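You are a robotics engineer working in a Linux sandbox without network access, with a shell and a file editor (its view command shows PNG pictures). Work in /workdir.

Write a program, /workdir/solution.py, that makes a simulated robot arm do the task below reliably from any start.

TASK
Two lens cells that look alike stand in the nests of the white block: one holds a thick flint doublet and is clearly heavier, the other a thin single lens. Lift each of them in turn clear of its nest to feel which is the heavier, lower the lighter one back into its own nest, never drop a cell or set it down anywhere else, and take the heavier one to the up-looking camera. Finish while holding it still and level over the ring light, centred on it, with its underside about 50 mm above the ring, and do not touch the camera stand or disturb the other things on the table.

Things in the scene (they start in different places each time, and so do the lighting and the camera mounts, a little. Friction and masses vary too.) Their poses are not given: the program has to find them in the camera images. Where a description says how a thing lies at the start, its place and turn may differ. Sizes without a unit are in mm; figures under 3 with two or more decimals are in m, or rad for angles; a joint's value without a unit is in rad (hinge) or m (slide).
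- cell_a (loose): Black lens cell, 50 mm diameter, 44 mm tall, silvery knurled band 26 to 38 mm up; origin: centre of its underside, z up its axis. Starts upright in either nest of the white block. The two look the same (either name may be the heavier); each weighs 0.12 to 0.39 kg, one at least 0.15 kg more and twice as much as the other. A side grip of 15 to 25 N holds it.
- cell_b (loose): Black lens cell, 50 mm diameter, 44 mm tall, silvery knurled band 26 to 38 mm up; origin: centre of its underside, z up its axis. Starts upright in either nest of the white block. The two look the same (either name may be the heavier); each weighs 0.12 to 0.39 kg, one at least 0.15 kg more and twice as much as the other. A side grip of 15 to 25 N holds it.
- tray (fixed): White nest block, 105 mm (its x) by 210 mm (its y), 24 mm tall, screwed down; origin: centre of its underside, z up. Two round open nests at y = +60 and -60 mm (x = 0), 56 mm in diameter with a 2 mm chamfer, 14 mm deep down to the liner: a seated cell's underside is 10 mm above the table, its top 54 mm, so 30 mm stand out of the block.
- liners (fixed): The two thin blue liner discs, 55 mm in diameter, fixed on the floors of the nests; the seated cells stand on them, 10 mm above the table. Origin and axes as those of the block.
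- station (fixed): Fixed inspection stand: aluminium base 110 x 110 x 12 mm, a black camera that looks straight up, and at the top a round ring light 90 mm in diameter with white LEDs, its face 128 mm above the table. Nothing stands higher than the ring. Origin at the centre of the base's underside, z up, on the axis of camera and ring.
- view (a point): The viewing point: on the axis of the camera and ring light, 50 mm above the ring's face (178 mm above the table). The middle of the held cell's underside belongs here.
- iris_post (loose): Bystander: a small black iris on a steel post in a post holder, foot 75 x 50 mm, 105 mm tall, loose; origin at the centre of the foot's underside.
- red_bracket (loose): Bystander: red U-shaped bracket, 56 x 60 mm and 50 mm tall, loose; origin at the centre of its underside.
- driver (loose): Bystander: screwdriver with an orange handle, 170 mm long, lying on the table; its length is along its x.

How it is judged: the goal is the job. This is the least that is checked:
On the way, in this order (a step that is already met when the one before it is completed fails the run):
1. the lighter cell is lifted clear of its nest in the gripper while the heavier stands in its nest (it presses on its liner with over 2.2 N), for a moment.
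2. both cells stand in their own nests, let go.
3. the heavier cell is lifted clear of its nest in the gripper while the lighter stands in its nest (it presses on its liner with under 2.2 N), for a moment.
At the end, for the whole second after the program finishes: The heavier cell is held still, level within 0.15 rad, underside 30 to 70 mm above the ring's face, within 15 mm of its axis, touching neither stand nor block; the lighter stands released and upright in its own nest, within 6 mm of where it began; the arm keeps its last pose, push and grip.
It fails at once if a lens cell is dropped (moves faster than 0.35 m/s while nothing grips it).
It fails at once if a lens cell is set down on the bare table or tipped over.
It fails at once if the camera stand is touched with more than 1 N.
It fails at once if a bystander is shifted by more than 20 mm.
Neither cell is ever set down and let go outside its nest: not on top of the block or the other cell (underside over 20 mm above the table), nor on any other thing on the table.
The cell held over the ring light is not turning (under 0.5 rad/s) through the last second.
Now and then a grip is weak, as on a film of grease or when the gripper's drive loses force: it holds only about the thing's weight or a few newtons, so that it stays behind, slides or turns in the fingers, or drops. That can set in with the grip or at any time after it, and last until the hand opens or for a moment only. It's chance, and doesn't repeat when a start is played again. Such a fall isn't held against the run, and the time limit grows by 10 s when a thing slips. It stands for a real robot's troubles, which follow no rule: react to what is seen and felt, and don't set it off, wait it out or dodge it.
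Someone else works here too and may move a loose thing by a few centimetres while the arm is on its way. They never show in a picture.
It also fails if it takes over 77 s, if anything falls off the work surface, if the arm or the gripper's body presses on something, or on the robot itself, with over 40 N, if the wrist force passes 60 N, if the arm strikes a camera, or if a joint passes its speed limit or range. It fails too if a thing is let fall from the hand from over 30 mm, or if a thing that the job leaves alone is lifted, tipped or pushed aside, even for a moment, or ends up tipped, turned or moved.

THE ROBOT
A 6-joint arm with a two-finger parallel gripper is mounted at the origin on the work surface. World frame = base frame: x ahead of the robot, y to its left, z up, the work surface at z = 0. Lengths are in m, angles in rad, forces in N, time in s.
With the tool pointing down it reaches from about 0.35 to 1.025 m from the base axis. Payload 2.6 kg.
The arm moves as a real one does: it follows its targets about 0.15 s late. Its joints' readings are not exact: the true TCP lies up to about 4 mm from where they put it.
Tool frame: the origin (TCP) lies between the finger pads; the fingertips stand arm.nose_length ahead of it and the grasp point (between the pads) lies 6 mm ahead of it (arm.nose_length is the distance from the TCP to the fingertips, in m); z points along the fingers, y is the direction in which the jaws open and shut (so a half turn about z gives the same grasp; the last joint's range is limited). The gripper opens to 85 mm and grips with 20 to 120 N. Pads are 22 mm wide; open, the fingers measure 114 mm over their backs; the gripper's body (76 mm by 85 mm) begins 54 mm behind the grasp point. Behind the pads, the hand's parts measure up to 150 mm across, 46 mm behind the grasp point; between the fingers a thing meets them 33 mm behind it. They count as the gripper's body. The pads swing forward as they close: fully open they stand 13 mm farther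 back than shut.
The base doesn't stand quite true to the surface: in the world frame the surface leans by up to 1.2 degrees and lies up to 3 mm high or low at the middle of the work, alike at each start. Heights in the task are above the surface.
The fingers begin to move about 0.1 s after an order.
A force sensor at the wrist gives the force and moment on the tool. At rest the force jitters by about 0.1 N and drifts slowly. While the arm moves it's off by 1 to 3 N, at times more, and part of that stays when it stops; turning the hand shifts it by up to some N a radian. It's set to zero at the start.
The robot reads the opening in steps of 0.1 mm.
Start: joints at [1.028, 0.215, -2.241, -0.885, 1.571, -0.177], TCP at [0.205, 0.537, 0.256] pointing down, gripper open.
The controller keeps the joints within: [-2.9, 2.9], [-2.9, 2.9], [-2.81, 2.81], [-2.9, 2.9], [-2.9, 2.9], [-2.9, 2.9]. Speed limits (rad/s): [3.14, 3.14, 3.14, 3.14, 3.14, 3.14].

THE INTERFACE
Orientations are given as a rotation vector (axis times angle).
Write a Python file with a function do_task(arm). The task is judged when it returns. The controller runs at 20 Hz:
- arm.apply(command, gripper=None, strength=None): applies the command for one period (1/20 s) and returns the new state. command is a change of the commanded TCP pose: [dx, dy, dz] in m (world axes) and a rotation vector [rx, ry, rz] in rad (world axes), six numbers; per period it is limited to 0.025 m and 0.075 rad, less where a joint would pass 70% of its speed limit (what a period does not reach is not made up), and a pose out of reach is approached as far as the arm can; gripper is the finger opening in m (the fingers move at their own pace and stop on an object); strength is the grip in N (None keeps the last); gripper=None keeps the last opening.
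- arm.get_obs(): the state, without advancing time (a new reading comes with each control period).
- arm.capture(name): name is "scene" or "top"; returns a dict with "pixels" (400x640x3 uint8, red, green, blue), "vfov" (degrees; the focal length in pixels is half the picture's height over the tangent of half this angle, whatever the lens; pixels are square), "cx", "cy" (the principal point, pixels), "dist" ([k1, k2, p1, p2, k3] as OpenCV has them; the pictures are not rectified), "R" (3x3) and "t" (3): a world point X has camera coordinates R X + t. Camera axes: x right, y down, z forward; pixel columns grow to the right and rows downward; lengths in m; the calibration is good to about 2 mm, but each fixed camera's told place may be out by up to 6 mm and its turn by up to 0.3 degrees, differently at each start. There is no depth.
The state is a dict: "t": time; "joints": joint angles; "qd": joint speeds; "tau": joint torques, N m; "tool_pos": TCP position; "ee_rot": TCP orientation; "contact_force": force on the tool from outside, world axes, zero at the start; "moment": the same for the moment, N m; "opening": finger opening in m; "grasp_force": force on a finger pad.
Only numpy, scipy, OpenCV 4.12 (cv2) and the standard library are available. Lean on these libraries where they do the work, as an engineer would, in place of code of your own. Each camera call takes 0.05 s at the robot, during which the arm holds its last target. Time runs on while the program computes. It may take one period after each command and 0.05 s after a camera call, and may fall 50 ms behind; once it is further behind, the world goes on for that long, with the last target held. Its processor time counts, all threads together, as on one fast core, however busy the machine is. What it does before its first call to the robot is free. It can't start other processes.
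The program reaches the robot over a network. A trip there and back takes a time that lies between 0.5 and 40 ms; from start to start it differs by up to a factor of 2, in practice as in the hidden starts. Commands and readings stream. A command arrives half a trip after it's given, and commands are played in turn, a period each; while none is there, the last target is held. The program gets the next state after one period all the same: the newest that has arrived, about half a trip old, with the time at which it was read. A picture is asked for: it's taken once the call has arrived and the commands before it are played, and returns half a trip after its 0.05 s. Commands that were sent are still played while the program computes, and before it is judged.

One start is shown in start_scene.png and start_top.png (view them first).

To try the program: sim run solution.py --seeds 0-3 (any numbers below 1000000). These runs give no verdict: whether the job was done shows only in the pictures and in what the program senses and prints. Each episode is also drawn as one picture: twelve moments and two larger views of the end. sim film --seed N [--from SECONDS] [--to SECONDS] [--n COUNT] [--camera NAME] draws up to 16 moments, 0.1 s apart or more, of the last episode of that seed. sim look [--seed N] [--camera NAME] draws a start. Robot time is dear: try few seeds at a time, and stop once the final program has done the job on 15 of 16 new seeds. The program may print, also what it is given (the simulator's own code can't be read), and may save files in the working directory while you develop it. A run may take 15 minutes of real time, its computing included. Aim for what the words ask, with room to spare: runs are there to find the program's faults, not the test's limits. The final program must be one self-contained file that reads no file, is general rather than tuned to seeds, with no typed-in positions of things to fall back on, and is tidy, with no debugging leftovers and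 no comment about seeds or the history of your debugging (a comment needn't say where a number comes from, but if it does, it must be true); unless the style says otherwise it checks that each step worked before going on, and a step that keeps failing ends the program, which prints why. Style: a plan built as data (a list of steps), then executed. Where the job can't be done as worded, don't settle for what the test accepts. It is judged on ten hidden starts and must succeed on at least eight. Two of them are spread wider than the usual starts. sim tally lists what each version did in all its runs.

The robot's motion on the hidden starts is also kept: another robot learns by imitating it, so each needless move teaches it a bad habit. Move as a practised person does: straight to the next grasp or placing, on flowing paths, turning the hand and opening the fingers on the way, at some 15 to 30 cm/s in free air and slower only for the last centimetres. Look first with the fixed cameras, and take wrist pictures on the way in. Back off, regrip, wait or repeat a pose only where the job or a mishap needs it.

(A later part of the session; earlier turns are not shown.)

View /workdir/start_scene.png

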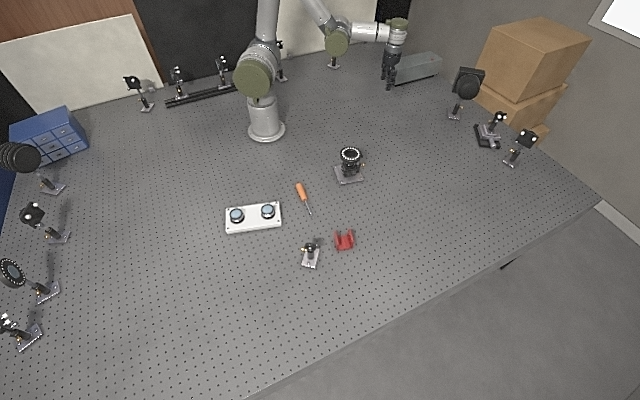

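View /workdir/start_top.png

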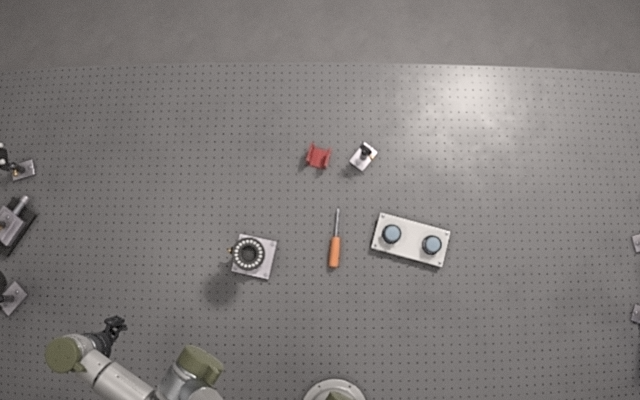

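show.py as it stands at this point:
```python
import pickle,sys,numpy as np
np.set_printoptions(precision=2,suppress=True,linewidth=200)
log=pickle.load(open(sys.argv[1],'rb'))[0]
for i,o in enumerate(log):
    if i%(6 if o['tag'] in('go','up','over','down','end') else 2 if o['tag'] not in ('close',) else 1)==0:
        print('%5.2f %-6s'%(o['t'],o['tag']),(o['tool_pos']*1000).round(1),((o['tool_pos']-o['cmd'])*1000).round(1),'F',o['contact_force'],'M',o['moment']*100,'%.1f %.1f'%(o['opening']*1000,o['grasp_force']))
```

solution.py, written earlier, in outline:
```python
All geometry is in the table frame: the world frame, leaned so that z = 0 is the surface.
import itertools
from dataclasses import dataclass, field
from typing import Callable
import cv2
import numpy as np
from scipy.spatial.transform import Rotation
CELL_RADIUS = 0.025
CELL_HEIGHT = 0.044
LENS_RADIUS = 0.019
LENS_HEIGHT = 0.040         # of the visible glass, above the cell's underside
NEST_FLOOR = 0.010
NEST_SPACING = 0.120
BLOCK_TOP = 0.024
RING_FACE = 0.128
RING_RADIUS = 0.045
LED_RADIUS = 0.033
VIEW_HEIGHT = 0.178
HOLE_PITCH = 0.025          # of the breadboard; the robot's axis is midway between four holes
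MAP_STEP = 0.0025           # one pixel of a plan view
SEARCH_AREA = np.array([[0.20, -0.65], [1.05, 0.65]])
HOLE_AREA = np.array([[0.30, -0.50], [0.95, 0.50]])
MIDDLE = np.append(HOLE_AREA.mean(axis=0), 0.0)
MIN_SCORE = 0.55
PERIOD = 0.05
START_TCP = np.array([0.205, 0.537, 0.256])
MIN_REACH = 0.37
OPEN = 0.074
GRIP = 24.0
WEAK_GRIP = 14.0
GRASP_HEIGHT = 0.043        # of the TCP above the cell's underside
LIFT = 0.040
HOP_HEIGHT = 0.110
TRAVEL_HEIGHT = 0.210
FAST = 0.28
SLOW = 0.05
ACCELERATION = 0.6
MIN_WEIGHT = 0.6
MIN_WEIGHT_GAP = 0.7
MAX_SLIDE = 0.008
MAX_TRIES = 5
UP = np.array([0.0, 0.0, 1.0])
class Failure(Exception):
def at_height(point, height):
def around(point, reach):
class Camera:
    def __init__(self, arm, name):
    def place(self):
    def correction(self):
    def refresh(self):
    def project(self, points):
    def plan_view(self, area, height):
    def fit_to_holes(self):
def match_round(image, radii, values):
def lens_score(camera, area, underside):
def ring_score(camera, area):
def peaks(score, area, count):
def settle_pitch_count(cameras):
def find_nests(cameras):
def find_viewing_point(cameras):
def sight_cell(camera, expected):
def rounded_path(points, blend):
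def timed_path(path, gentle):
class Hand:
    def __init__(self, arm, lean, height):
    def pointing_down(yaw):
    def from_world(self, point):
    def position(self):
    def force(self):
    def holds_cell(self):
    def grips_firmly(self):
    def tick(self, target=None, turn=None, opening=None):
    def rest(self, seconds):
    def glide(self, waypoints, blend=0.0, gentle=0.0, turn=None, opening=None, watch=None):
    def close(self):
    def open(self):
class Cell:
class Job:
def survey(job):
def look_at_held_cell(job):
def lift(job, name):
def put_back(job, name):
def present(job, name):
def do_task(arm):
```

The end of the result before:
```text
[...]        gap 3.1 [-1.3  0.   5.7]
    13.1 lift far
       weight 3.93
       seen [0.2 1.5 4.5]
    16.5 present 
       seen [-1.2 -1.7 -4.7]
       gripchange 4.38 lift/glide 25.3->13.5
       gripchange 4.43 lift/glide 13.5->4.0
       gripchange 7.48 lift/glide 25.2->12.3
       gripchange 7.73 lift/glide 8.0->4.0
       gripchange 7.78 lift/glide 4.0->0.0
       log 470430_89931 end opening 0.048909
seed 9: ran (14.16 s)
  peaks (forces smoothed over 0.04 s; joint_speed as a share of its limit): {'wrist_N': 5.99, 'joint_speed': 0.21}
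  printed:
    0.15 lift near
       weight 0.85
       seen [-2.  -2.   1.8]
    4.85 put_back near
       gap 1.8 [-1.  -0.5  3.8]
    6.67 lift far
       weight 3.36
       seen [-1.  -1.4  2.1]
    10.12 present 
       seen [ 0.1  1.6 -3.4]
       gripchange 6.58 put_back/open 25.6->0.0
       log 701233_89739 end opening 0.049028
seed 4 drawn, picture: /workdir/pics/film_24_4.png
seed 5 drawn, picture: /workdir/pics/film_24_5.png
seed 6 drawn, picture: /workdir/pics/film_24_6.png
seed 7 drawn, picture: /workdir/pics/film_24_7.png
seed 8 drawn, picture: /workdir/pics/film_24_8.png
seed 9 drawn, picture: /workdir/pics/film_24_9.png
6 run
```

```bash
cd /workdir; cat > show.py <<'E'
import pickle,sys,glob,numpy as np
np.set_printoptions(precision=2,suppress=True,linewidth=200)
log=pickle.load(open(glob.glob('logs/%s*'%sys.argv[1])[0],'rb'))[0]
for i,o in enumerate(log):
    if float(sys.argv[2])<=o['t']<=float(sys.argv[3]):
        print('%5.2f %-16s'%(o['t'],o['tag']),(o['tool_pos']*1000).round(1),'F',o['contact_force'],'M',(o['moment']*100).round(1),'%.1f %.1f'%(o['opening']*1000,o['grasp_force']))
E
python show.py 470430 3.5 9.1; echo; python show.py 525356 7.2 9.5
```

```bash
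cd /workdir; sim film --seed 8 --from 3.8 --to 9 --n 12 --camera scene
```

```text
 3.53 lift/glide       [497.6 -55.9  65.1] F [-1.23  8.07 -1.33] M [-4.7 -0.1 -5. ] 74.0 0.0
 3.58 lift/glide       [498.1 -56.1  62.5] F [-1.34  7.01 -0.35] M [-5.4 -0.3 -5. ] 74.0 0.0
 3.63 lift/glide       [498.3 -56.1  59.9] F [-1.33  7.76  0.01] M [-4.6 -0.5 -5.7] 74.0 0.0
 3.68 lift/rest        [498.3 -56.   57.2] F [-0.25  7.7  -0.78] M [-4.1 -0.5 -6.6] 74.0 0.0
 3.73 lift/rest        [498.1 -55.9  54.9] F [-0.72  7.21 -0.62] M [-4.6  0.8 -6.4] 74.0 0.0
 3.78 lift/rest        [498.  -55.8  53.6] F [-0.68  7.27 -0.79] M [-4.8  0.5 -5.4] 74.0 0.0
 3.83 lift/rest        [498.1 -55.8  53.2] F [-0.6   7.42 -0.66] M [-3.7 -0.  -5.3] 74.0 0.0
 3.88 lift/close       [498.3 -55.8  53. ] F [-0.82  6.98 -0.64] M [-4.4 -0.1 -4.5] 74.0 0.0
 3.93 lift/close       [498.4 -55.8  53. ] F [-0.78  7.46 -0.72] M [-3.5  0.2 -5.9] 74.0 0.0
 3.98 lift/close       [498.5 -55.8  53. ] F [-0.79  7.59 -0.75] M [-4.1 -0.5 -5.4] 70.6 0.0
 4.03 lift/close       [498.5 -55.8  52.9] F [-1.06  7.55 -0.55] M [-3.9  0.1 -5.5] 63.5 0.0
 4.08 lift/close       [498.5 -55.8  52.8] F [-1.14  7.52 -0.67] M [-4.7 -0.  -4.6] 56.2 0.0
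 4.13 lift/close       [498.6 -55.7  52.9] F [-4.9   8.09  8.77] M [28.9 55.5 -4.5] 49.0 26.3
 4.18 close/rest       [498.7 -55.8  53. ] F [-0.93  7.49  1.05] M [-1.7 -2.1 -5. ] 49.0 25.2
 4.23 close/rest       [498.7 -55.8  53. ] F [-1.5   7.91  1.24] M [ 5.5  6.8 -5.3] 49.0 25.3
 4.28 lift/glide       [498.8 -55.8  53. ] F [-1.45  7.79  3.14] M [ 0.6 14.6 -5.6] 49.0 25.4
 4.33 lift/glide       [498.7 -55.8  53. ] F [-1.1   7.97  1.84] M [ 3.8  7.  -6.1] 49.0 25.3
 4.38 lift/glide       [498.7 -55.8  52.9] F [-0.49  7.96 -0.81] M [-4.9 -7.3 -5.2] 49.4 13.5
 4.43 lift/glide       [498.5 -55.7  52.8] F [-0.19  7.46 -1.17] M [-1.6 -9.3 -4.4] 49.7 4.0
 4.48 lift/glide       [498.2 -55.7  53.5] F [-1.22  7.07 -2.58] M [-1.4  0.5 -6.1] 49.7 3.6
 4.53 lift/glide       [498.7 -55.9  56.5] F [-1.75  7.72 -2.07] M [-7.9  5.6 -3.4] 49.7 3.4
 4.58 lift/glide       [499.7 -56.3  61.5] F [-0.34  6.37 -0.78] M [-10.2   1.1  -4.9] 49.7 3.2
 4.63 lift/glide       [500.3 -56.4  67.6] F [-0.82  7.31 -0.98] M [-10.4   2.3  -5.7] 49.7 2.9
 4.68 lift/glide       [500.7 -56.5  74. ] F [-0.93  7.9  -0.65] M [-9.2  4.2 -4.4] 49.7 1.3
 4.73 lift/glide       [501.2 -56.6  80.1] F [-0.57  7.1  -1.39] M [-5.8 -0.2 -4.9] 45.7 0.0
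 4.78 lift/glide       [501.6 -56.7  85.2] F [-0.69  7.8  -1.18] M [-4.9 -0.3 -5.4] 37.8 0.0
 4.83 lift/rest        [501.7 -56.6  88.9] F [-0.26  8.03  0.08] M [-6.5 -1.5 -4.8] 30.0 0.0
 4.88 lift/rest        [501.3 -56.4  91.1] F [-0.4   7.23 -0.13] M [-4.7 -0.1 -4.8] 22.0 0.0
 4.93 lift/rest        [500.6 -56.1  92. ] F [-1.06  7.56  0.1 ] M [-3.2 -1.2 -5.3] 13.9 0.0
 4.98 lift/rest        [500.  -55.9  92.2] F [-1.57  7.31 -0.51] M [-4.4  1.4 -4.8] 5.8 0.0
 5.03 lift/rest        [499.5 -55.7  92.1] F [-1.25  7.4  -0.53] M [-3.   1.  -6.2] 0.4 0.0
 5.08 lift/rest        [499.1 -55.5  92. ] F [-1.16  7.28 -0.65] M [-3.3  0.6 -5.2] 0.0 0.0
 5.13 lift/rest        [498.9 -55.5  91.9] F [-0.92  7.24 -0.67] M [-3.9 -0.7 -5.1] 0.0 0.0
 5.18 lift/rest        [498.8 -55.4  91.9] F [-0.91  7.2  -0.63] M [-3.8 -0.1 -6.1] 0.0 0.0
 5.23 lift/rest        [498.8 -55.4  92. ] F [-0.82  7.19 -0.7 ] M [-4.6  0.7 -5.4] 0.0 0.0
 5.28 lift/rest        [498.7 -55.3  92.1] F [-0.74  7.37 -0.77] M [-4.8 -0.8 -5.8] 0.0 0.0
 5.33 lift/rest        [498.7 -55.3  92.2] F [-0.99  7.11 -0.67] M [-4.6 -0.  -4.9] 0.0 0.0
 5.38 lift/rest        [498.7 -55.3  92.2] F [-1.05  6.99 -0.8 ] M [-3.3 -0.5 -5.6] 0.0 0.0
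 5.43 lift/open        [498.7 -55.3  92.3] F [-1.06  7.08 -0.5 ] M [-4.  -0.1 -4.6] 0.0 0.0
 5.48 lift/open        [498.7 -55.3  92.3] F [-0.91  7.   -0.42] M [-3.9 -0.3 -6. ] 0.0 0.0
 5.53 lift/open        [498.7 -55.3  92.4] F [-0.94  7.15 -0.65] M [-3.9 -0.5 -6.3] 3.6 0.0
 5.58 lift/open        [498.7 -55.3  92.4] F [-0.72  7.37 -0.78] M [-3.8  0.5 -5.1] 10.8 0.0
 5.63 lift/open        [498.7 -55.3  92.4] F [-0.74  7.23 -0.57] M [-4.3  0.8 -5.4] 18.3 0.0
 5.68 lift/open        [498.7 -55.3  92.4] F [-0.69  7.26 -0.61] M [-3.3 -0.4 -5.8] 25.8 0.0
 5.73 lift/open        [498.7 -55.3  92.4] F [-0.82  7.38 -0.61] M [-4.1 -0.1 -5.1] 33.3 0.0
 5.78 lift/open        [498.7 -55.3  92.5] F [-0.75  7.33 -0.65] M [-4.3  0.2 -4.8] 40.7 0.0
 5.83 lift/open        [498.7 -55.3  92.5] F [-0.61  7.3  -0.75] M [-4.6  0.2 -5.9] 48.2 0.0
 5.88 lift/open        [498.7 -55.3  92.5] F [-0.89  7.13 -0.45] M [-4.2  0.2 -6.1] 55.6 0.0
 5.93 lift/open        [498.7 -55.3  92.5] F [-0.79  7.13 -0.63] M [-4.8 -0.4 -5.6] 63.0 0.0
 5.98 lift/open        [498.7 -55.3  92.5] F [-0.71  7.18 -0.62] M [-4.   0.1 -6.2] 70.0 0.0
 6.03 lift/glide       [498.7 -55.3  92.5] F [-0.71  7.28 -0.79] M [-4.3  1.2 -4.8] 73.8 0.0
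 6.08 lift/glide       [498.7 -55.3  92.5] F [-0.88  7.28 -0.69] M [-4.9 -0.6 -5.8] 74.0 0.0
 6.13 lift/glide       [498.7 -55.3  92.4] F [-0.66  7.18 -0.64] M [-3.6  0.5 -6. ] 74.0 0.0
 6.18 lift/glide       [498.8 -55.3  92.4] F [-0.95  7.2  -0.58] M [-4.4  2.6 -5.2] 74.0 0.0
 6.23 lift/glide       [499.3 -55.3  91.3] F [-0.81  7.87  0.5 ] M [-3.5 -2.6 -5.9] 74.0 0.0
 6.28 lift/glide       [499.1 -55.4  88.1] F [-1.32  7.13  0.01] M [-4.6 -0.4 -6.2] 74.0 0.0
 6.33 lift/glide       [498.2 -55.1  82.8] F [ 0.13  8.76 -0.23] M [-4.4 -1.6 -5.5] 74.0 0.0
 6.38 lift/glide       [496.7 -54.7  76.9] F [-0.93  7.98 -1.17] M [-4.8  0.8 -5.4] 74.0 0.0
 6.43 lift/glide       [495.6 -54.4  71.9] F [-1.41  7.03 -1.1 ] M [-5.   1.  -4.7] 74.0 0.0
 6.48 lift/glide       [495.5 -54.2  68.2] F [-1.03  6.8  -0.67] M [-2.1  1.7 -5.7] 74.0 0.0
 6.53 lift/glide       [496.2 -54.5  65.4] F [-1.53  6.72 -1.1 ] M [-4.9  0.3 -4.6] 74.0 0.0
 6.58 lift/glide       [496.9 -54.8  63. ] F [-0.69  7.44 -0.94] M [-4.7 -1.7 -4.5] 74.0 0.0
 6.63 lift/glide       [497.4 -54.8  60.6] F [-1.09  7.78 -0.63] M [-5.4 -1.2 -4.7] 74.0 0.0
 6.68 lift/glide       [497.7 -54.8  58.2] F [-1.02  7.68 -1.58] M [-4.4 -1.9 -5.1] 74.0 0.0
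 6.73 lift/rest        [497.8 -54.8  55.8] F [-0.53  7.17 -0.87] M [-3.1 -0.7 -6. ] 74.0 0.0
 6.78 lift/rest        [497.7 -54.8  53.9] F [-1.19  7.36 -0.8 ] M [-4.3  0.3 -5.8] 74.0 0.0
 6.83 lift/rest        [497.7 -54.7  52.8] F [-1.03  7.21 -1.31] M [-5.1  0.1 -6.1] 74.0 0.0
 6.88 lift/rest        [497.9 -54.8  52.5] F [-0.83  7.31 -0.89] M [-4.   0.7 -5.7] 74.0 0.0
 6.93 lift/close       [498.2 -54.8  52.6] F [-0.45  7.5  -0.94] M [-4.9 -0.7 -5.5] 74.0 0.0
 6.98 lift/close       [498.3 -54.9  52.6] F [-0.74  7.3  -0.91] M [-4.6 -0.3 -5.2] 74.0 0.0
 7.03 lift/close       [498.4 -54.9  52.7] F [-0.7   7.78 -0.91] M [-5.8  1.  -6.5] 70.6 0.0
 7.08 lift/close       [498.5 -54.9  52.7] F [-0.96  7.71 -1.04] M [-4.8  0.6 -5.4] 63.5 0.0
 7.13 lift/close       [498.5 -54.9  52.7] F [-0.91  7.72 -0.91] M [-4.4 -0.1 -5.7] 56.2 0.0
 7.18 lift/close       [498.6 -55.   52.8] F [-4.29  9.14  8.84] M [-2.3 65.5 -5.2] 49.0 26.3
 7.23 close/rest       [498.7 -55.   52.9] F [-0.37  7.01  0.07] M [-12.1 -11.1  -4.7] 49.0 25.2
 7.28 close/rest       [498.7 -55.   52.9] F [-0.23  7.28 -0.81] M [-6.4 -7.9 -6. ] 49.0 25.2
 7.33 lift/glide       [498.7 -55.   52.9] F [-0.63  7.18  0.74] M [-9.1 -0.5 -5.2] 49.0 25.2
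 7.38 lift/glide       [498.7 -55.   52.9] F [-0.4   6.91  0.  ] M [-8.9 -7.7 -4.2] 49.0 25.2
 7.43 lift/glide       [498.7 -55.   52.9] F [-0.74  7.    0.46] M [-8.8 -6.  -5.7] 49.0 25.2
 7.48 lift/glide       [498.6 -55.   52.9] F [-0.48  7.47 -1.04] M [-6.  -6.1 -4.6] 49.4 12.3
 7.53 lift/glide       [498.1 -54.9  53.3] F [-1.34  7.27 -2.21] M [-4.   3.1 -5.5] 49.5 10.4
 7.58 lift/glide       [498.6 -55.   56.3] F [-1.32  7.71 -2.31] M [-3.1  4.1 -5.6] 49.5 9.7
 7.63 lift/glide       [499.8 -55.4  61.4] F [-1.1   8.01 -3.27] M [-3.1  0.2 -6. ] 49.5 9.0
 7.68 lift/glide       [500.4 -55.7  67.6] F [-1.47  6.46 -1.72] M [-11.1   2.4  -3.7] 49.5 8.0
 7.73 lift/glide       [500.8 -55.7  74. ] F [-0.94  7.58 -0.69] M [-7.9  2.5 -5.1] 49.5 4.0
 7.78 lift/glide       [501.4 -55.9  80.1] F [-0.51  8.15  0.38] M [-5.5  0.7 -5.2] 44.7 0.0
 7.83 lift/glide       [501.8 -55.9  85.2] F [-1.31  7.42  0.6 ] M [-4.3 -0.2 -4.3] 36.9 0.0
 7.88 lift/rest        [501.9 -56.   88.9] F [-0.45  7.33 -0.42] M [-4.5 -0.3 -4.7] 29.0 0.0
 7.93 lift/rest        [501.4 -55.8  91.1] F [-0.94  6.89 -0.33] M [-4.6 -0.2 -5.5] 20.9 0.0
 7.98 lift/rest        [500.8 -55.6  92. ] F [-0.74  7.6  -0.08] M [-4.1 -0.1 -4.9] 13.0 0.0
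 8.03 lift/rest        [500.1 -55.4  92.2] F [-1.28  7.34 -0.62] M [-3.7  1.4 -5.6] 4.9 0.0
 8.08 lift/rest        [499.5 -55.3  92.1] F [-1.11  6.71 -0.45] M [-4.4  0.7 -4.9] 0.2 0.0
 8.13 lift/rest        [499.2 -55.2  92. ] F [-1.47  6.99 -0.69] M [-3.7  0.7 -6.3] 0.0 0.0
 8.18 lift/rest        [499.  -55.1  91.9] F [-1.39  6.7  -0.71] M [-5.4  0.1 -5.1] 0.0 0.0
 8.23 lift/rest        [498.9 -55.1  91.9] F [-1.01  7.07 -0.59] M [-4.2  0.  -5.4] 0.0 0.0
 8.28 lift/rest        [498.8 -55.   92. ] F [-1.03  7.3  -1.02] M [-4.6 -0.7 -4.1] 0.0 0.0
 8.33 lift/rest        [498.8 -55.   92.1] F [-0.78  6.96 -0.54] M [-5.2 -0.3 -4.7] 0.0 0.0
 8.38 lift/rest        [498.8 -55.   92.2] F [-0.87  7.07 -0.99] M [-4.3  0.5 -5.7] 0.0 0.0
 8.43 lift/rest        [498.8 -55.   92.2] F [-0.87  7.21 -0.76] M [-4.7 -0.1 -5.7] 0.0 0.0
 8.48 lift/open        [498.8 -55.   92.3] F [-1.04  7.16 -0.77] M [-4.4  0.5 -6. ] 0.0 0.0
 8.53 lift/open        [498.8 -55.   92.3] F [-1.19  7.22 -0.78] M [-4.3  0.5 -4.6] 0.0 0.0
 8.58 lift/open        [498.8 -55.   92.4] F [-1.03  7.06 -0.73] M [-4.6  0.1 -5.4] 3.6 0.0
 8.63 lift/open        [498.8 -55.   92.4] F [-0.99  7.23 -0.54] M [-3.   1.4 -4.8] 10.8 0.0
 8.68 lift/open        [498.8 -55.   92.4] F [-0.96  7.12 -0.63] M [-3.8  0.3 -4.7] 18.3 0.0
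 8.73 lift/open        [498.7 -55.   92.4] F [-1.09  7.18 -0.68] M [-4.4  0.  -5.2] 25.8 0.0
 8.78 lift/open        [498.7 -55.   92.4] F [-0.96  7.1  -0.7 ] M [-3.4  0.7 -5.2] 33.3 0.0
 8.83 lift/open        [498.7 -55.   92.4] F [-1.08  7.29 -0.67] M [-3.9  0.6 -5.3] 40.7 0.0
 8.88 lift/open        [498.7 -55.   92.5] F [-0.85  7.22 -0.68] M [-3.8 -0.2 -4.9] 48.2 0.0
 8.93 lift/open        [498.7 -55.   92.5] F [-1.05  7.02 -0.7 ] M [-4.2  0.5 -5.1] 55.6 0.0
 8.98 lift/open        [498.7 -55.   92.5] F [-1.04  7.32 -0.68] M [-5.3  0.4 -5.2] 63.0 0.0
 9.03 lift/open        [498.7 -55.   92.5] F [-0.88  7.33 -0.85] M [-4.8 -0.3 -5.1] 70.0 0.0
 9.08 lift/glide       [498.7 -55.   92.5] F [-0.89  7.38 -0.68] M [-4.3  0.4 -5.6] 73.8 0.0

 7.23 lift/glide       [357.1 258.4 102.7] F [ 3.46 -3.05  0.39] M [-18.8 -20.  -13.2] 74.0 0.0
 7.28 lift/glide       [356.2 256.1  95.5] F [ 3.33 -3.02 -0.34] M [-21.3 -20.5 -13.1] 74.0 0.0
 7.33 lift/glide       [355.5 254.7  88.6] F [ 2.74 -2.31 -0.34] M [-16.9 -20.4 -12.7] 74.0 0.0
 7.38 lift/glide       [354.9 253.9  82.7] F [ 4.71 -3.25 -1.09] M [-18.4 -25.4 -14.7] 74.0 0.0
 7.43 lift/glide       [353.8 253.3  77.8] F [ 3.49 -2.76 -0.6 ] M [-15.7 -19.2 -12.2] 74.0 0.0
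 7.48 lift/glide       [353.1 253.1  74.3] F [ 4.48 -2.01 -0.69] M [-14.9 -23.9 -14.2] 74.0 0.0
 7.53 lift/glide       [352.5 252.8  71.4] F [ 3.49 -2.29 -0.46] M [-15.1 -22.6 -14. ] 74.0 0.0
 7.58 lift/glide       [352.  252.7  68.8] F [ 3.43 -3.08 -0.68] M [-18.7 -21.4 -12.3] 74.0 0.0
 7.63 lift/glide       [352.  252.5  66.2] F [ 3.42 -2.39 -0.6 ] M [-15.6 -22.  -12.9] 74.0 0.0
 7.68 lift/rest        [352.1 252.2  63.4] F [ 2.89 -2.39 -0.86] M [-17.3 -22.1 -12. ] 74.0 0.0
 7.73 lift/rest        [352.  251.8  60.8] F [ 3.78 -2.05 -1.32] M [-15.2 -20.  -12.7] 74.0 0.0
 7.78 lift/rest        [351.9 251.4  59.1] F [ 3.64 -2.39 -0.95] M [-16.7 -20.8 -11.6] 74.0 0.0
 7.83 lift/rest        [352.  251.2  58.3] F [ 3.36 -2.23 -1.24] M [-17.8 -21.9 -13.1] 74.0 0.0
 7.88 lift/close       [352.1 251.1  58. ] F [ 3.88 -2.34 -0.84] M [-16.8 -22.  -12.4] 74.0 0.0
 7.93 lift/close       [352.3 250.9  57.8] F [ 3.58 -2.37 -0.95] M [-17.4 -21.1 -11.8] 74.0 0.0
 7.98 lift/close       [352.4 250.9  57.8] F [ 3.48 -2.16 -0.85] M [-15.9 -21.8 -12.2] 72.6 0.0
 8.03 lift/close       [352.5 250.8  57.8] F [ 3.53 -2.08 -0.82] M [-16.5 -22.  -13.6] 65.9 0.0
 8.08 lift/close       [352.5 250.7  57.7] F [ 3.59 -2.35 -0.69] M [-15.  -21.4 -13.6] 58.7 0.0
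 8.13 lift/close       [352.5 250.8  57.7] F [ 3.17 -0.09 -0.11] M [  3.6 -17.  -13.7] 51.2 0.1
 8.18 lift/close       [352.7 250.8  57.9] F [ 3.79 -2.7   0.05] M [-16.3 -18.6 -14.3] 49.0 25.3
 8.23 close/rest       [352.8 250.8  57.9] F [ 3.37 -2.21  3.29] M [-12.6 -15.7 -12.3] 49.0 25.6
 8.28 close/rest       [352.8 250.8  57.9] F [ 3.22 -2.33  3.78] M [-17.3 -16.8 -12.7] 49.0 25.6
 8.33 lift/glide       [352.8 250.8  57.9] F [ 3.11 -2.16  4.48] M [-14.6 -10.8 -12.4] 49.0 25.6
 8.38 lift/glide       [352.8 250.8  57.9] F [ 3.15 -2.26  5.17] M [-19.8 -11.5 -13.4] 49.0 25.7
 8.43 lift/glide       [352.8 250.8  57.9] F [ 3.19 -2.36  5.07] M [-16.7 -10.7 -12.6] 49.0 25.7
 8.48 lift/glide       [352.8 250.8  57.9] F [ 3.4  -2.22  3.09] M [-13.2 -18.3 -13. ] 49.0 25.6
 8.53 lift/glide       [352.5 250.5  58.1] F [ 3.84 -2.29 -2.98] M [-17.1 -23.5 -13.8] 49.0 25.2
 8.58 lift/glide       [352.5 250.4  59.9] F [ 3.66 -1.76 -3.56] M [-20.  -16.3 -12.8] 49.0 25.2
 8.63 lift/glide       [353.6 250.8  64.3] F [ 4.32 -0.99 -2.56] M [-13.9 -27.6 -13.3] 49.0 25.2
 8.68 lift/glide       [353.9 250.8  69.6] F [ 4.36 -2.93 -3.61] M [-19.1 -24.  -12.4] 49.0 25.2
 8.73 lift/glide       [354.2 250.9  75.8] F [ 5.07 -2.41 -2.62] M [-16.7 -20.  -13.3] 49.0 25.2
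 8.78 lift/glide       [354.7 251.1  82. ] F [ 5.   -2.43 -1.37] M [-18.6 -21.5 -12.3] 49.0 25.2
 8.83 lift/glide       [355.  251.3  87.5] F [ 4.33 -2.01 -1.  ] M [-17.3 -22.  -14.4] 49.0 25.2
 8.88 lift/rest        [355.3 251.4  91.8] F [ 3.59 -2.   -0.92] M [-18.5 -21.7 -12.9] 49.0 25.2
 8.93 lift/rest        [355.4 251.4  94.8] F [ 3.91 -2.18 -0.71] M [-16.7 -23.1 -13. ] 49.0 25.2
 8.98 lift/rest        [355.  251.2  96.3] F [ 3.52 -2.53 -1.37] M [-18.1 -24.2 -13.3] 49.0 25.2
 9.03 lift/rest        [354.4 250.9  96.7] F [ 3.34 -2.27 -2.11] M [-16.1 -20.6 -12.7] 49.0 25.2
 9.08 lift/rest        [353.8 250.6  96.7] F [ 3.44 -2.13 -1.69] M [-16.6 -22.3 -15.2] 49.0 25.2
 9.13 lift/rest        [353.4 250.4  96.6] F [ 3.8  -1.56 -1.88] M [-13.  -22.2 -14.4] 49.0 25.2
 9.18 lift/rest        [353.1 250.3  96.6] F [ 3.88 -2.01 -1.72] M [-13.7 -23.  -15.1] 49.0 25.2
 9.23 lift/rest        [353.  250.2  96.6] F [ 3.73 -1.96 -1.82] M [-13.4 -22.3 -15.9] 49.0 25.2
 9.28 lift/rest        [352.9 250.1  96.7] F [ 3.78 -2.12 -1.73] M [-12.7 -23.6 -14.6] 49.0 25.2
 9.33 lift/rest        [352.9 250.   96.8] F [ 4.03 -2.09 -1.45] M [-13.8 -24.1 -14.3] 49.0 25.2
 9.38 lift/rest        [352.9 250.   96.9] F [ 3.7  -1.97 -1.54] M [-13.9 -22.9 -14. ] 49.0 25.2
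 9.43 lift/rest        [352.9 250.   97. ] F [ 3.78 -2.11 -1.75] M [-13.5 -23.6 -14.1] 49.0 25.2
```

```text
picture: /workdir/pics/part_0_8.png
```

```bash
cd /workdir; cat > held.py <<'E'
import pickle,glob,sys,numpy as np,cv2
import solution as S
class A:
    def __init__(s,d): s.d=d
    def capture(s,n): return s.d
cols=[]
for f in sorted(glob.glob('logs/*'),key=lambda f:__import__('os').path.getmtime(f))[int(sys.argv[1]):][:8]:
    L,P=pickle.load(open(f,'rb'))
    c=S.Camera(A(P[1][2]),'scene'); r=[]
    for n,i,d in [p for p in P[2:] if p[0]=='scene'][-2:]:
        u,v=c.project(L[i-1]['tool_pos'][None]-[0,0,.015])[0].astype(int)
        r.append(cv2.resize(d['pixels'][v-24:v+24,u-18:u+18,::-1],None,fx=7,fy=7,interpolation=cv2.INTER_CUBIC))
    cv2.putText(r[0],f[5:11],(5,20),0,.7,(0,255,255),2)
    cols.append(np.vstack(r))
cv2.imwrite('m.png',np.hstack(cols))
E
python held.py 0
```

View /workdir/m.png

View /workdir/pics/film_24_5.png

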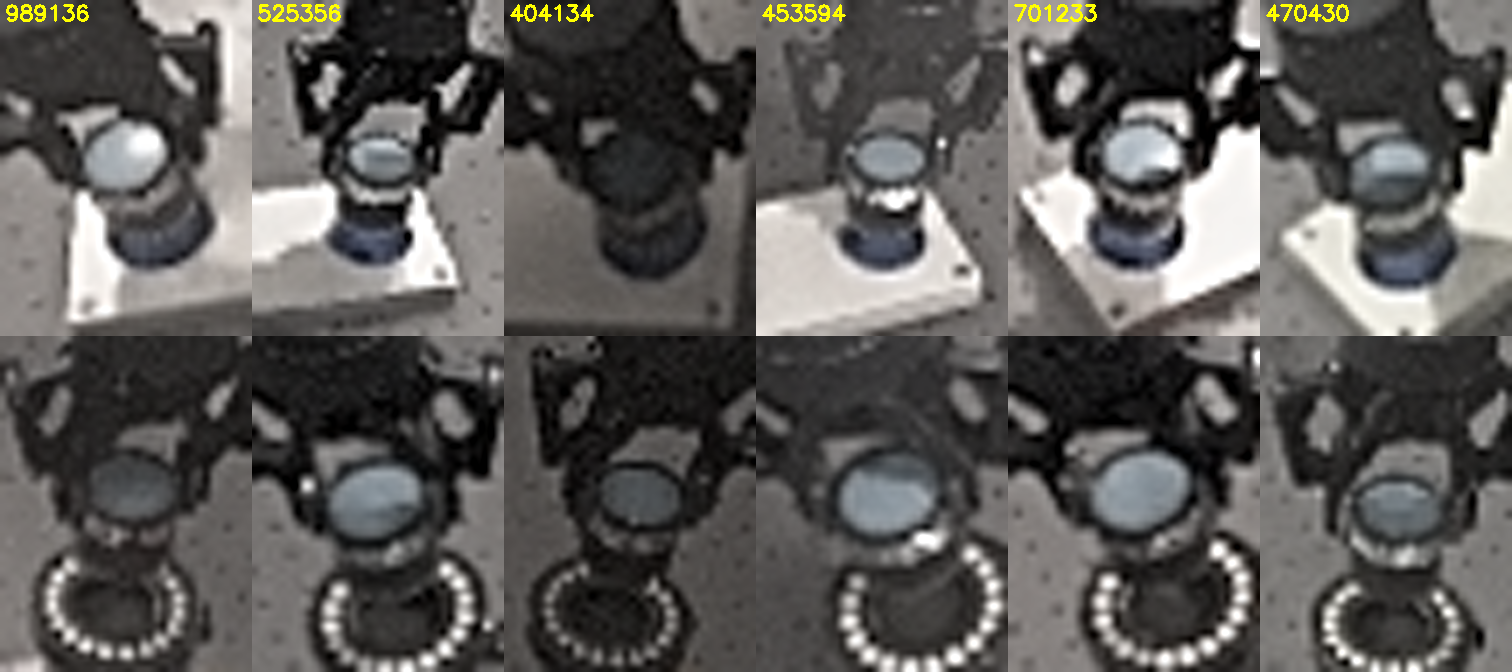

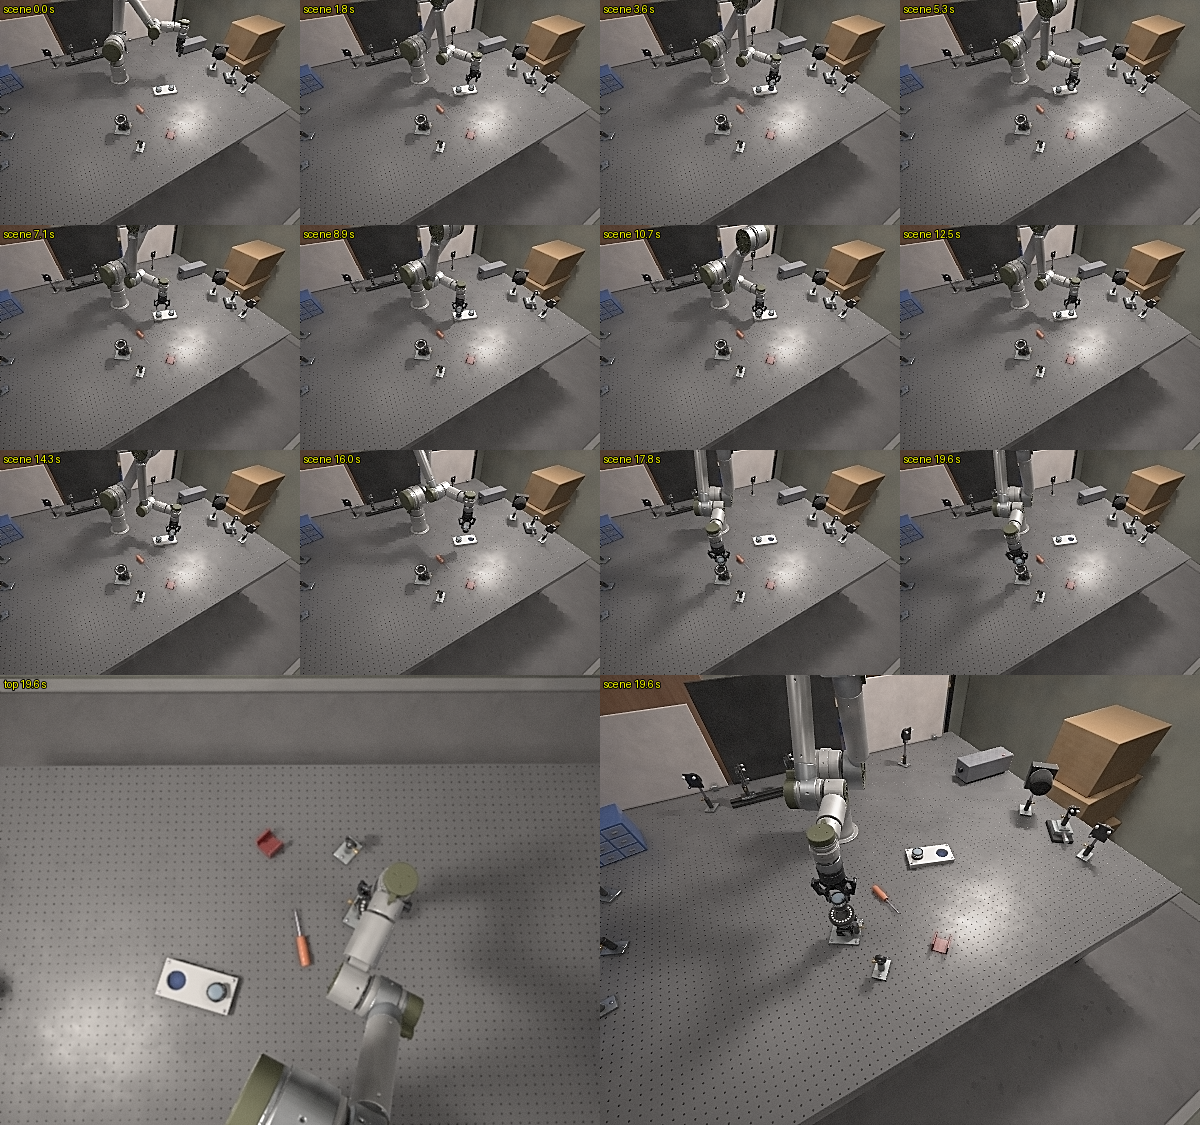

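```bash
cd /workdir; cat > edge.py <<'E'
import pickle,glob,sys,os,numpy as np,cv2,io,contextlib
import solution as S
from scipy import ndimage
from scipy.optimize import least_squares
np.set_printoptions(precision=2,suppress=True,linewidth=200)
class A:
    def __init__(s,P,L): s.P=P;s.L=L
    def capture(s,n): return s.P[n=='scene'][2]
    def get_obs(s): return s.L[0]
def fit(c,lens):
    ray=lens-c.place; al=np.append(ray[:2]/np.linalg.norm(ray[:2]),0); ac=np.cross(S.UP,al)
    ang=np.linspace(0,2*np.pi,48,endpoint=False); rad=np.linspace(.013,.025,25)
    D=np.cos(ang)[:,None]*al+np.sin(ang)[:,None]*ac
    img=np.log(c.pixels[...,2].astype(np.float32)+10)
    for it in range(2):
        uv=c.project((lens+D[:,None]*rad[:,None]).reshape(-1,3))
        pr=cv2.remap(img,uv.astype('f4').reshape(48,25,2),None,cv2.INTER_CUBIC)
        g=-ndimage.gaussian_filter1d(pr,2,axis=1,order=1,mode='nearest')
        w=np.maximum(g-.5*g.max(1,keepdims=True),0)+1e-9
        r=(w*rad).sum(1)/w.sum(1)
        M=np.c_[np.cos(ang),np.sin(ang),np.cos(ang)**2,np.sin(ang)**2]
        s=least_squares(lambda p:M@p-r*1e3,[0,0,19,19],loss='soft_l1',f_scale=.5)
        lens=lens+(s.x[0]*al+s.x[1]*ac)/1e3
    el=np.arctan2(-ray[2],np.linalg.norm(ray[:2]))
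    return lens,s.x[2:],np.std(s.fun),el
for f in sorted(glob.glob('logs/*'),key=os.path.getmtime)[int(sys.argv[1]):]:
    L,P=pickle.load(open(f,'rb'))
    job=S.Job(A(P,L)); S.survey(job); c=job.cameras[1]; print(f)
    for cell in job.cells.values():
        l,r,sd,el=fit(c,cell.nest+.04*S.UP); print('   nest',(l-cell.nest)[:2]*1e3,r,'sd %.2f el %.2f tilt %.2f'%(sd,el,(r[0]/r[1]-1)*np.tan(el)))
    for n,i,d in [p for p in P[2:] if p[0]=='scene']:
        c.pixels=d['pixels']; e=job.hand.from_world(L[i-1]['tool_pos'])-S.GRASP_HEIGHT*S.UP
        s=S.sight_cell(c,e)
        if s is None: print('   none');continue
        l,r,sd,el=fit(c,s+.04*S.UP); ray=l-c.place
        l=l+ray*np.dot(e[:2]-l[:2],ray[:2])/np.dot(ray[:2],ray[:2])-.04*S.UP
        print('  ',round(e[2],2),(s-e)*1e3,(l-e)*1e3,r,'sd %.2f el %.2f tilt %.2f'%(sd,el,(r[0]/r[1]-1)*np.tan(el)))
E
python edge.py 0
```

```text
logs/989136_89426.pkl
   nest [ 0.44 -0.27] [19.5  19.06] sd 0.73 el 0.95 tilt 0.03
   nest [-0.12 -0.52] [19.73 19.55] sd 0.51 el 0.92 tilt 0.01
   0.05 [ 0.08  2.3  -1.54] [ 0.07  2.   -1.37] [18.89 22.07] sd 1.11 el 0.93 tilt -0.19
   0.05 [-0.18  1.26 -0.56] [-0.21  1.51 -0.96] [20.47 20.8 ] sd 0.83 el 0.89 tilt -0.02
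   0.18 [-0.02 -0.03 -2.54] [-0.29 -0.36 -1.67] [20.07 21.05] sd 0.96 el 0.82 tilt -0.05
logs/525356_89472.pkl
   nest [-0.02  0.29] [19.4  19.38] sd 0.76 el 0.73 tilt 0.00
   nest [0.45 0.56] [19.71 18.19] sd 0.97 el 0.75 tilt 0.08
   0.05 [-1.33 -1.58 -0.  ] [-0.64 -0.75 -1.81] [19.3  20.49] sd 0.98 el 0.70 tilt -0.05
   0.05 [-0.87 -1.32  0.08] [-0.95 -1.44 -1.04] [18.79 21.11] sd 0.92 el 0.73 tilt -0.10
   0.05 [-1.54 -1.83 -0.99] [-0.61 -0.73 -2.95] [19.58 20.29] sd 0.80 el 0.70 tilt -0.03
   0.18 [ 0.15  1.   -0.14] [ 0.06  0.41 -2.49] [20.03 21.51] sd 0.96 el 0.89 tilt -0.08
logs/404134_89508.pkl
   nest [0.28 0.05] [20.21 19.1 ] sd 0.77 el 1.05 tilt 0.10
   nest [ 0.11 -0.65] [19.88 20.08] sd 0.59 el 1.00 tilt -0.02
   0.05 [ 0.23  1.47 -0.05] [0.01 0.09 2.18] [19.83 20.27] sd 2.16 el 1.03 tilt -0.04
   0.05 [-0.05  0.91 -1.23] [ 0.02 -0.4  -2.01] [19.67 18.03] sd 2.22 el 0.98 tilt 0.14
   0.05 [ 0.15  0.96 -2.58] [-0.13 -0.85 -0.98] [18.14 19.31] sd 1.87 el 1.03 tilt -0.10
   0.18 [-0.04 -0.03 -3.61] [-0.25 -0.22 -3.53] [19.96 20.11] sd 0.60 el 0.76 tilt -0.01
logs/453594_89511.pkl
   nest [-0.3  0.8] [18.89 19.4 ] sd 1.05 el 0.75 tilt -0.02
   nest [-0.27  0.91] [18.53 19.21] sd 0.80 el 0.77 tilt -0.03
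   0.05 [-1.19 -1.41  0.54] [-1.09 -1.3   0.11] [18.26 20.52] sd 1.19 el 0.72 tilt -0.10
   0.05 [-0.72 -1.11  0.16] [-0.94 -1.45 -0.23] [18.26 20.51] sd 0.56 el 0.75 tilt -0.10
   0.05 [-0.82 -0.98 -1.02] [-0.84 -1.   -1.51] [19.15 20.28] sd 0.85 el 0.72 tilt -0.05
   0.18 [-0.18 -1.39 -3.43] [-0.05 -0.39 -2.39] [19.91 20.82] sd 0.62 el 0.94 tilt -0.06
logs/701233_89739.pkl
   nest [0.93 0.11] [19.37 19.68] sd 0.51 el 0.86 tilt -0.02
   nest [ 0.95 -0.05] [19.77 19.43] sd 0.65 el 0.92 tilt 0.02
   0.05 [-2.15 -2.18  1.8 ] [-1.93 -1.95 -0.01] [19.93 20.87] sd 1.56 el 0.84 tilt -0.05
   0.05 [-1.33 -1.76  1.23] [-1.3  -1.72  0.14] [19.05 22.15] sd 1.28 el 0.89 tilt -0.17
   0.18 [-0.03 -0.34 -0.53] [-0.01 -0.1  -1.52] [20.34 22.06] sd 0.83 el 0.90 tilt -0.10
logs/470430_89931.pkl
   nest [0.07 0.06] [19.57 19.27] sd 0.43 el 0.89 tilt 0.02
   nest [ 0.17 -0.06] [19.76 19.13] sd 0.55 el 0.93 tilt 0.04
   0.05 [0.21 0.68 2.84] [-0.05 -0.17  0.74] [18.85 19.69] sd 0.70 el 0.86 tilt -0.05
   0.05 [0.24 1.62 4.21] [0.08 0.55 0.86] [18.83 20.47] sd 0.90 el 0.90 tilt -0.10
   0.17 [-0.39 -0.57 -0.04] [-0.41 -0.6  -1.14] [19.06 20.33] sd 0.86 el 0.76 tilt -0.06
```

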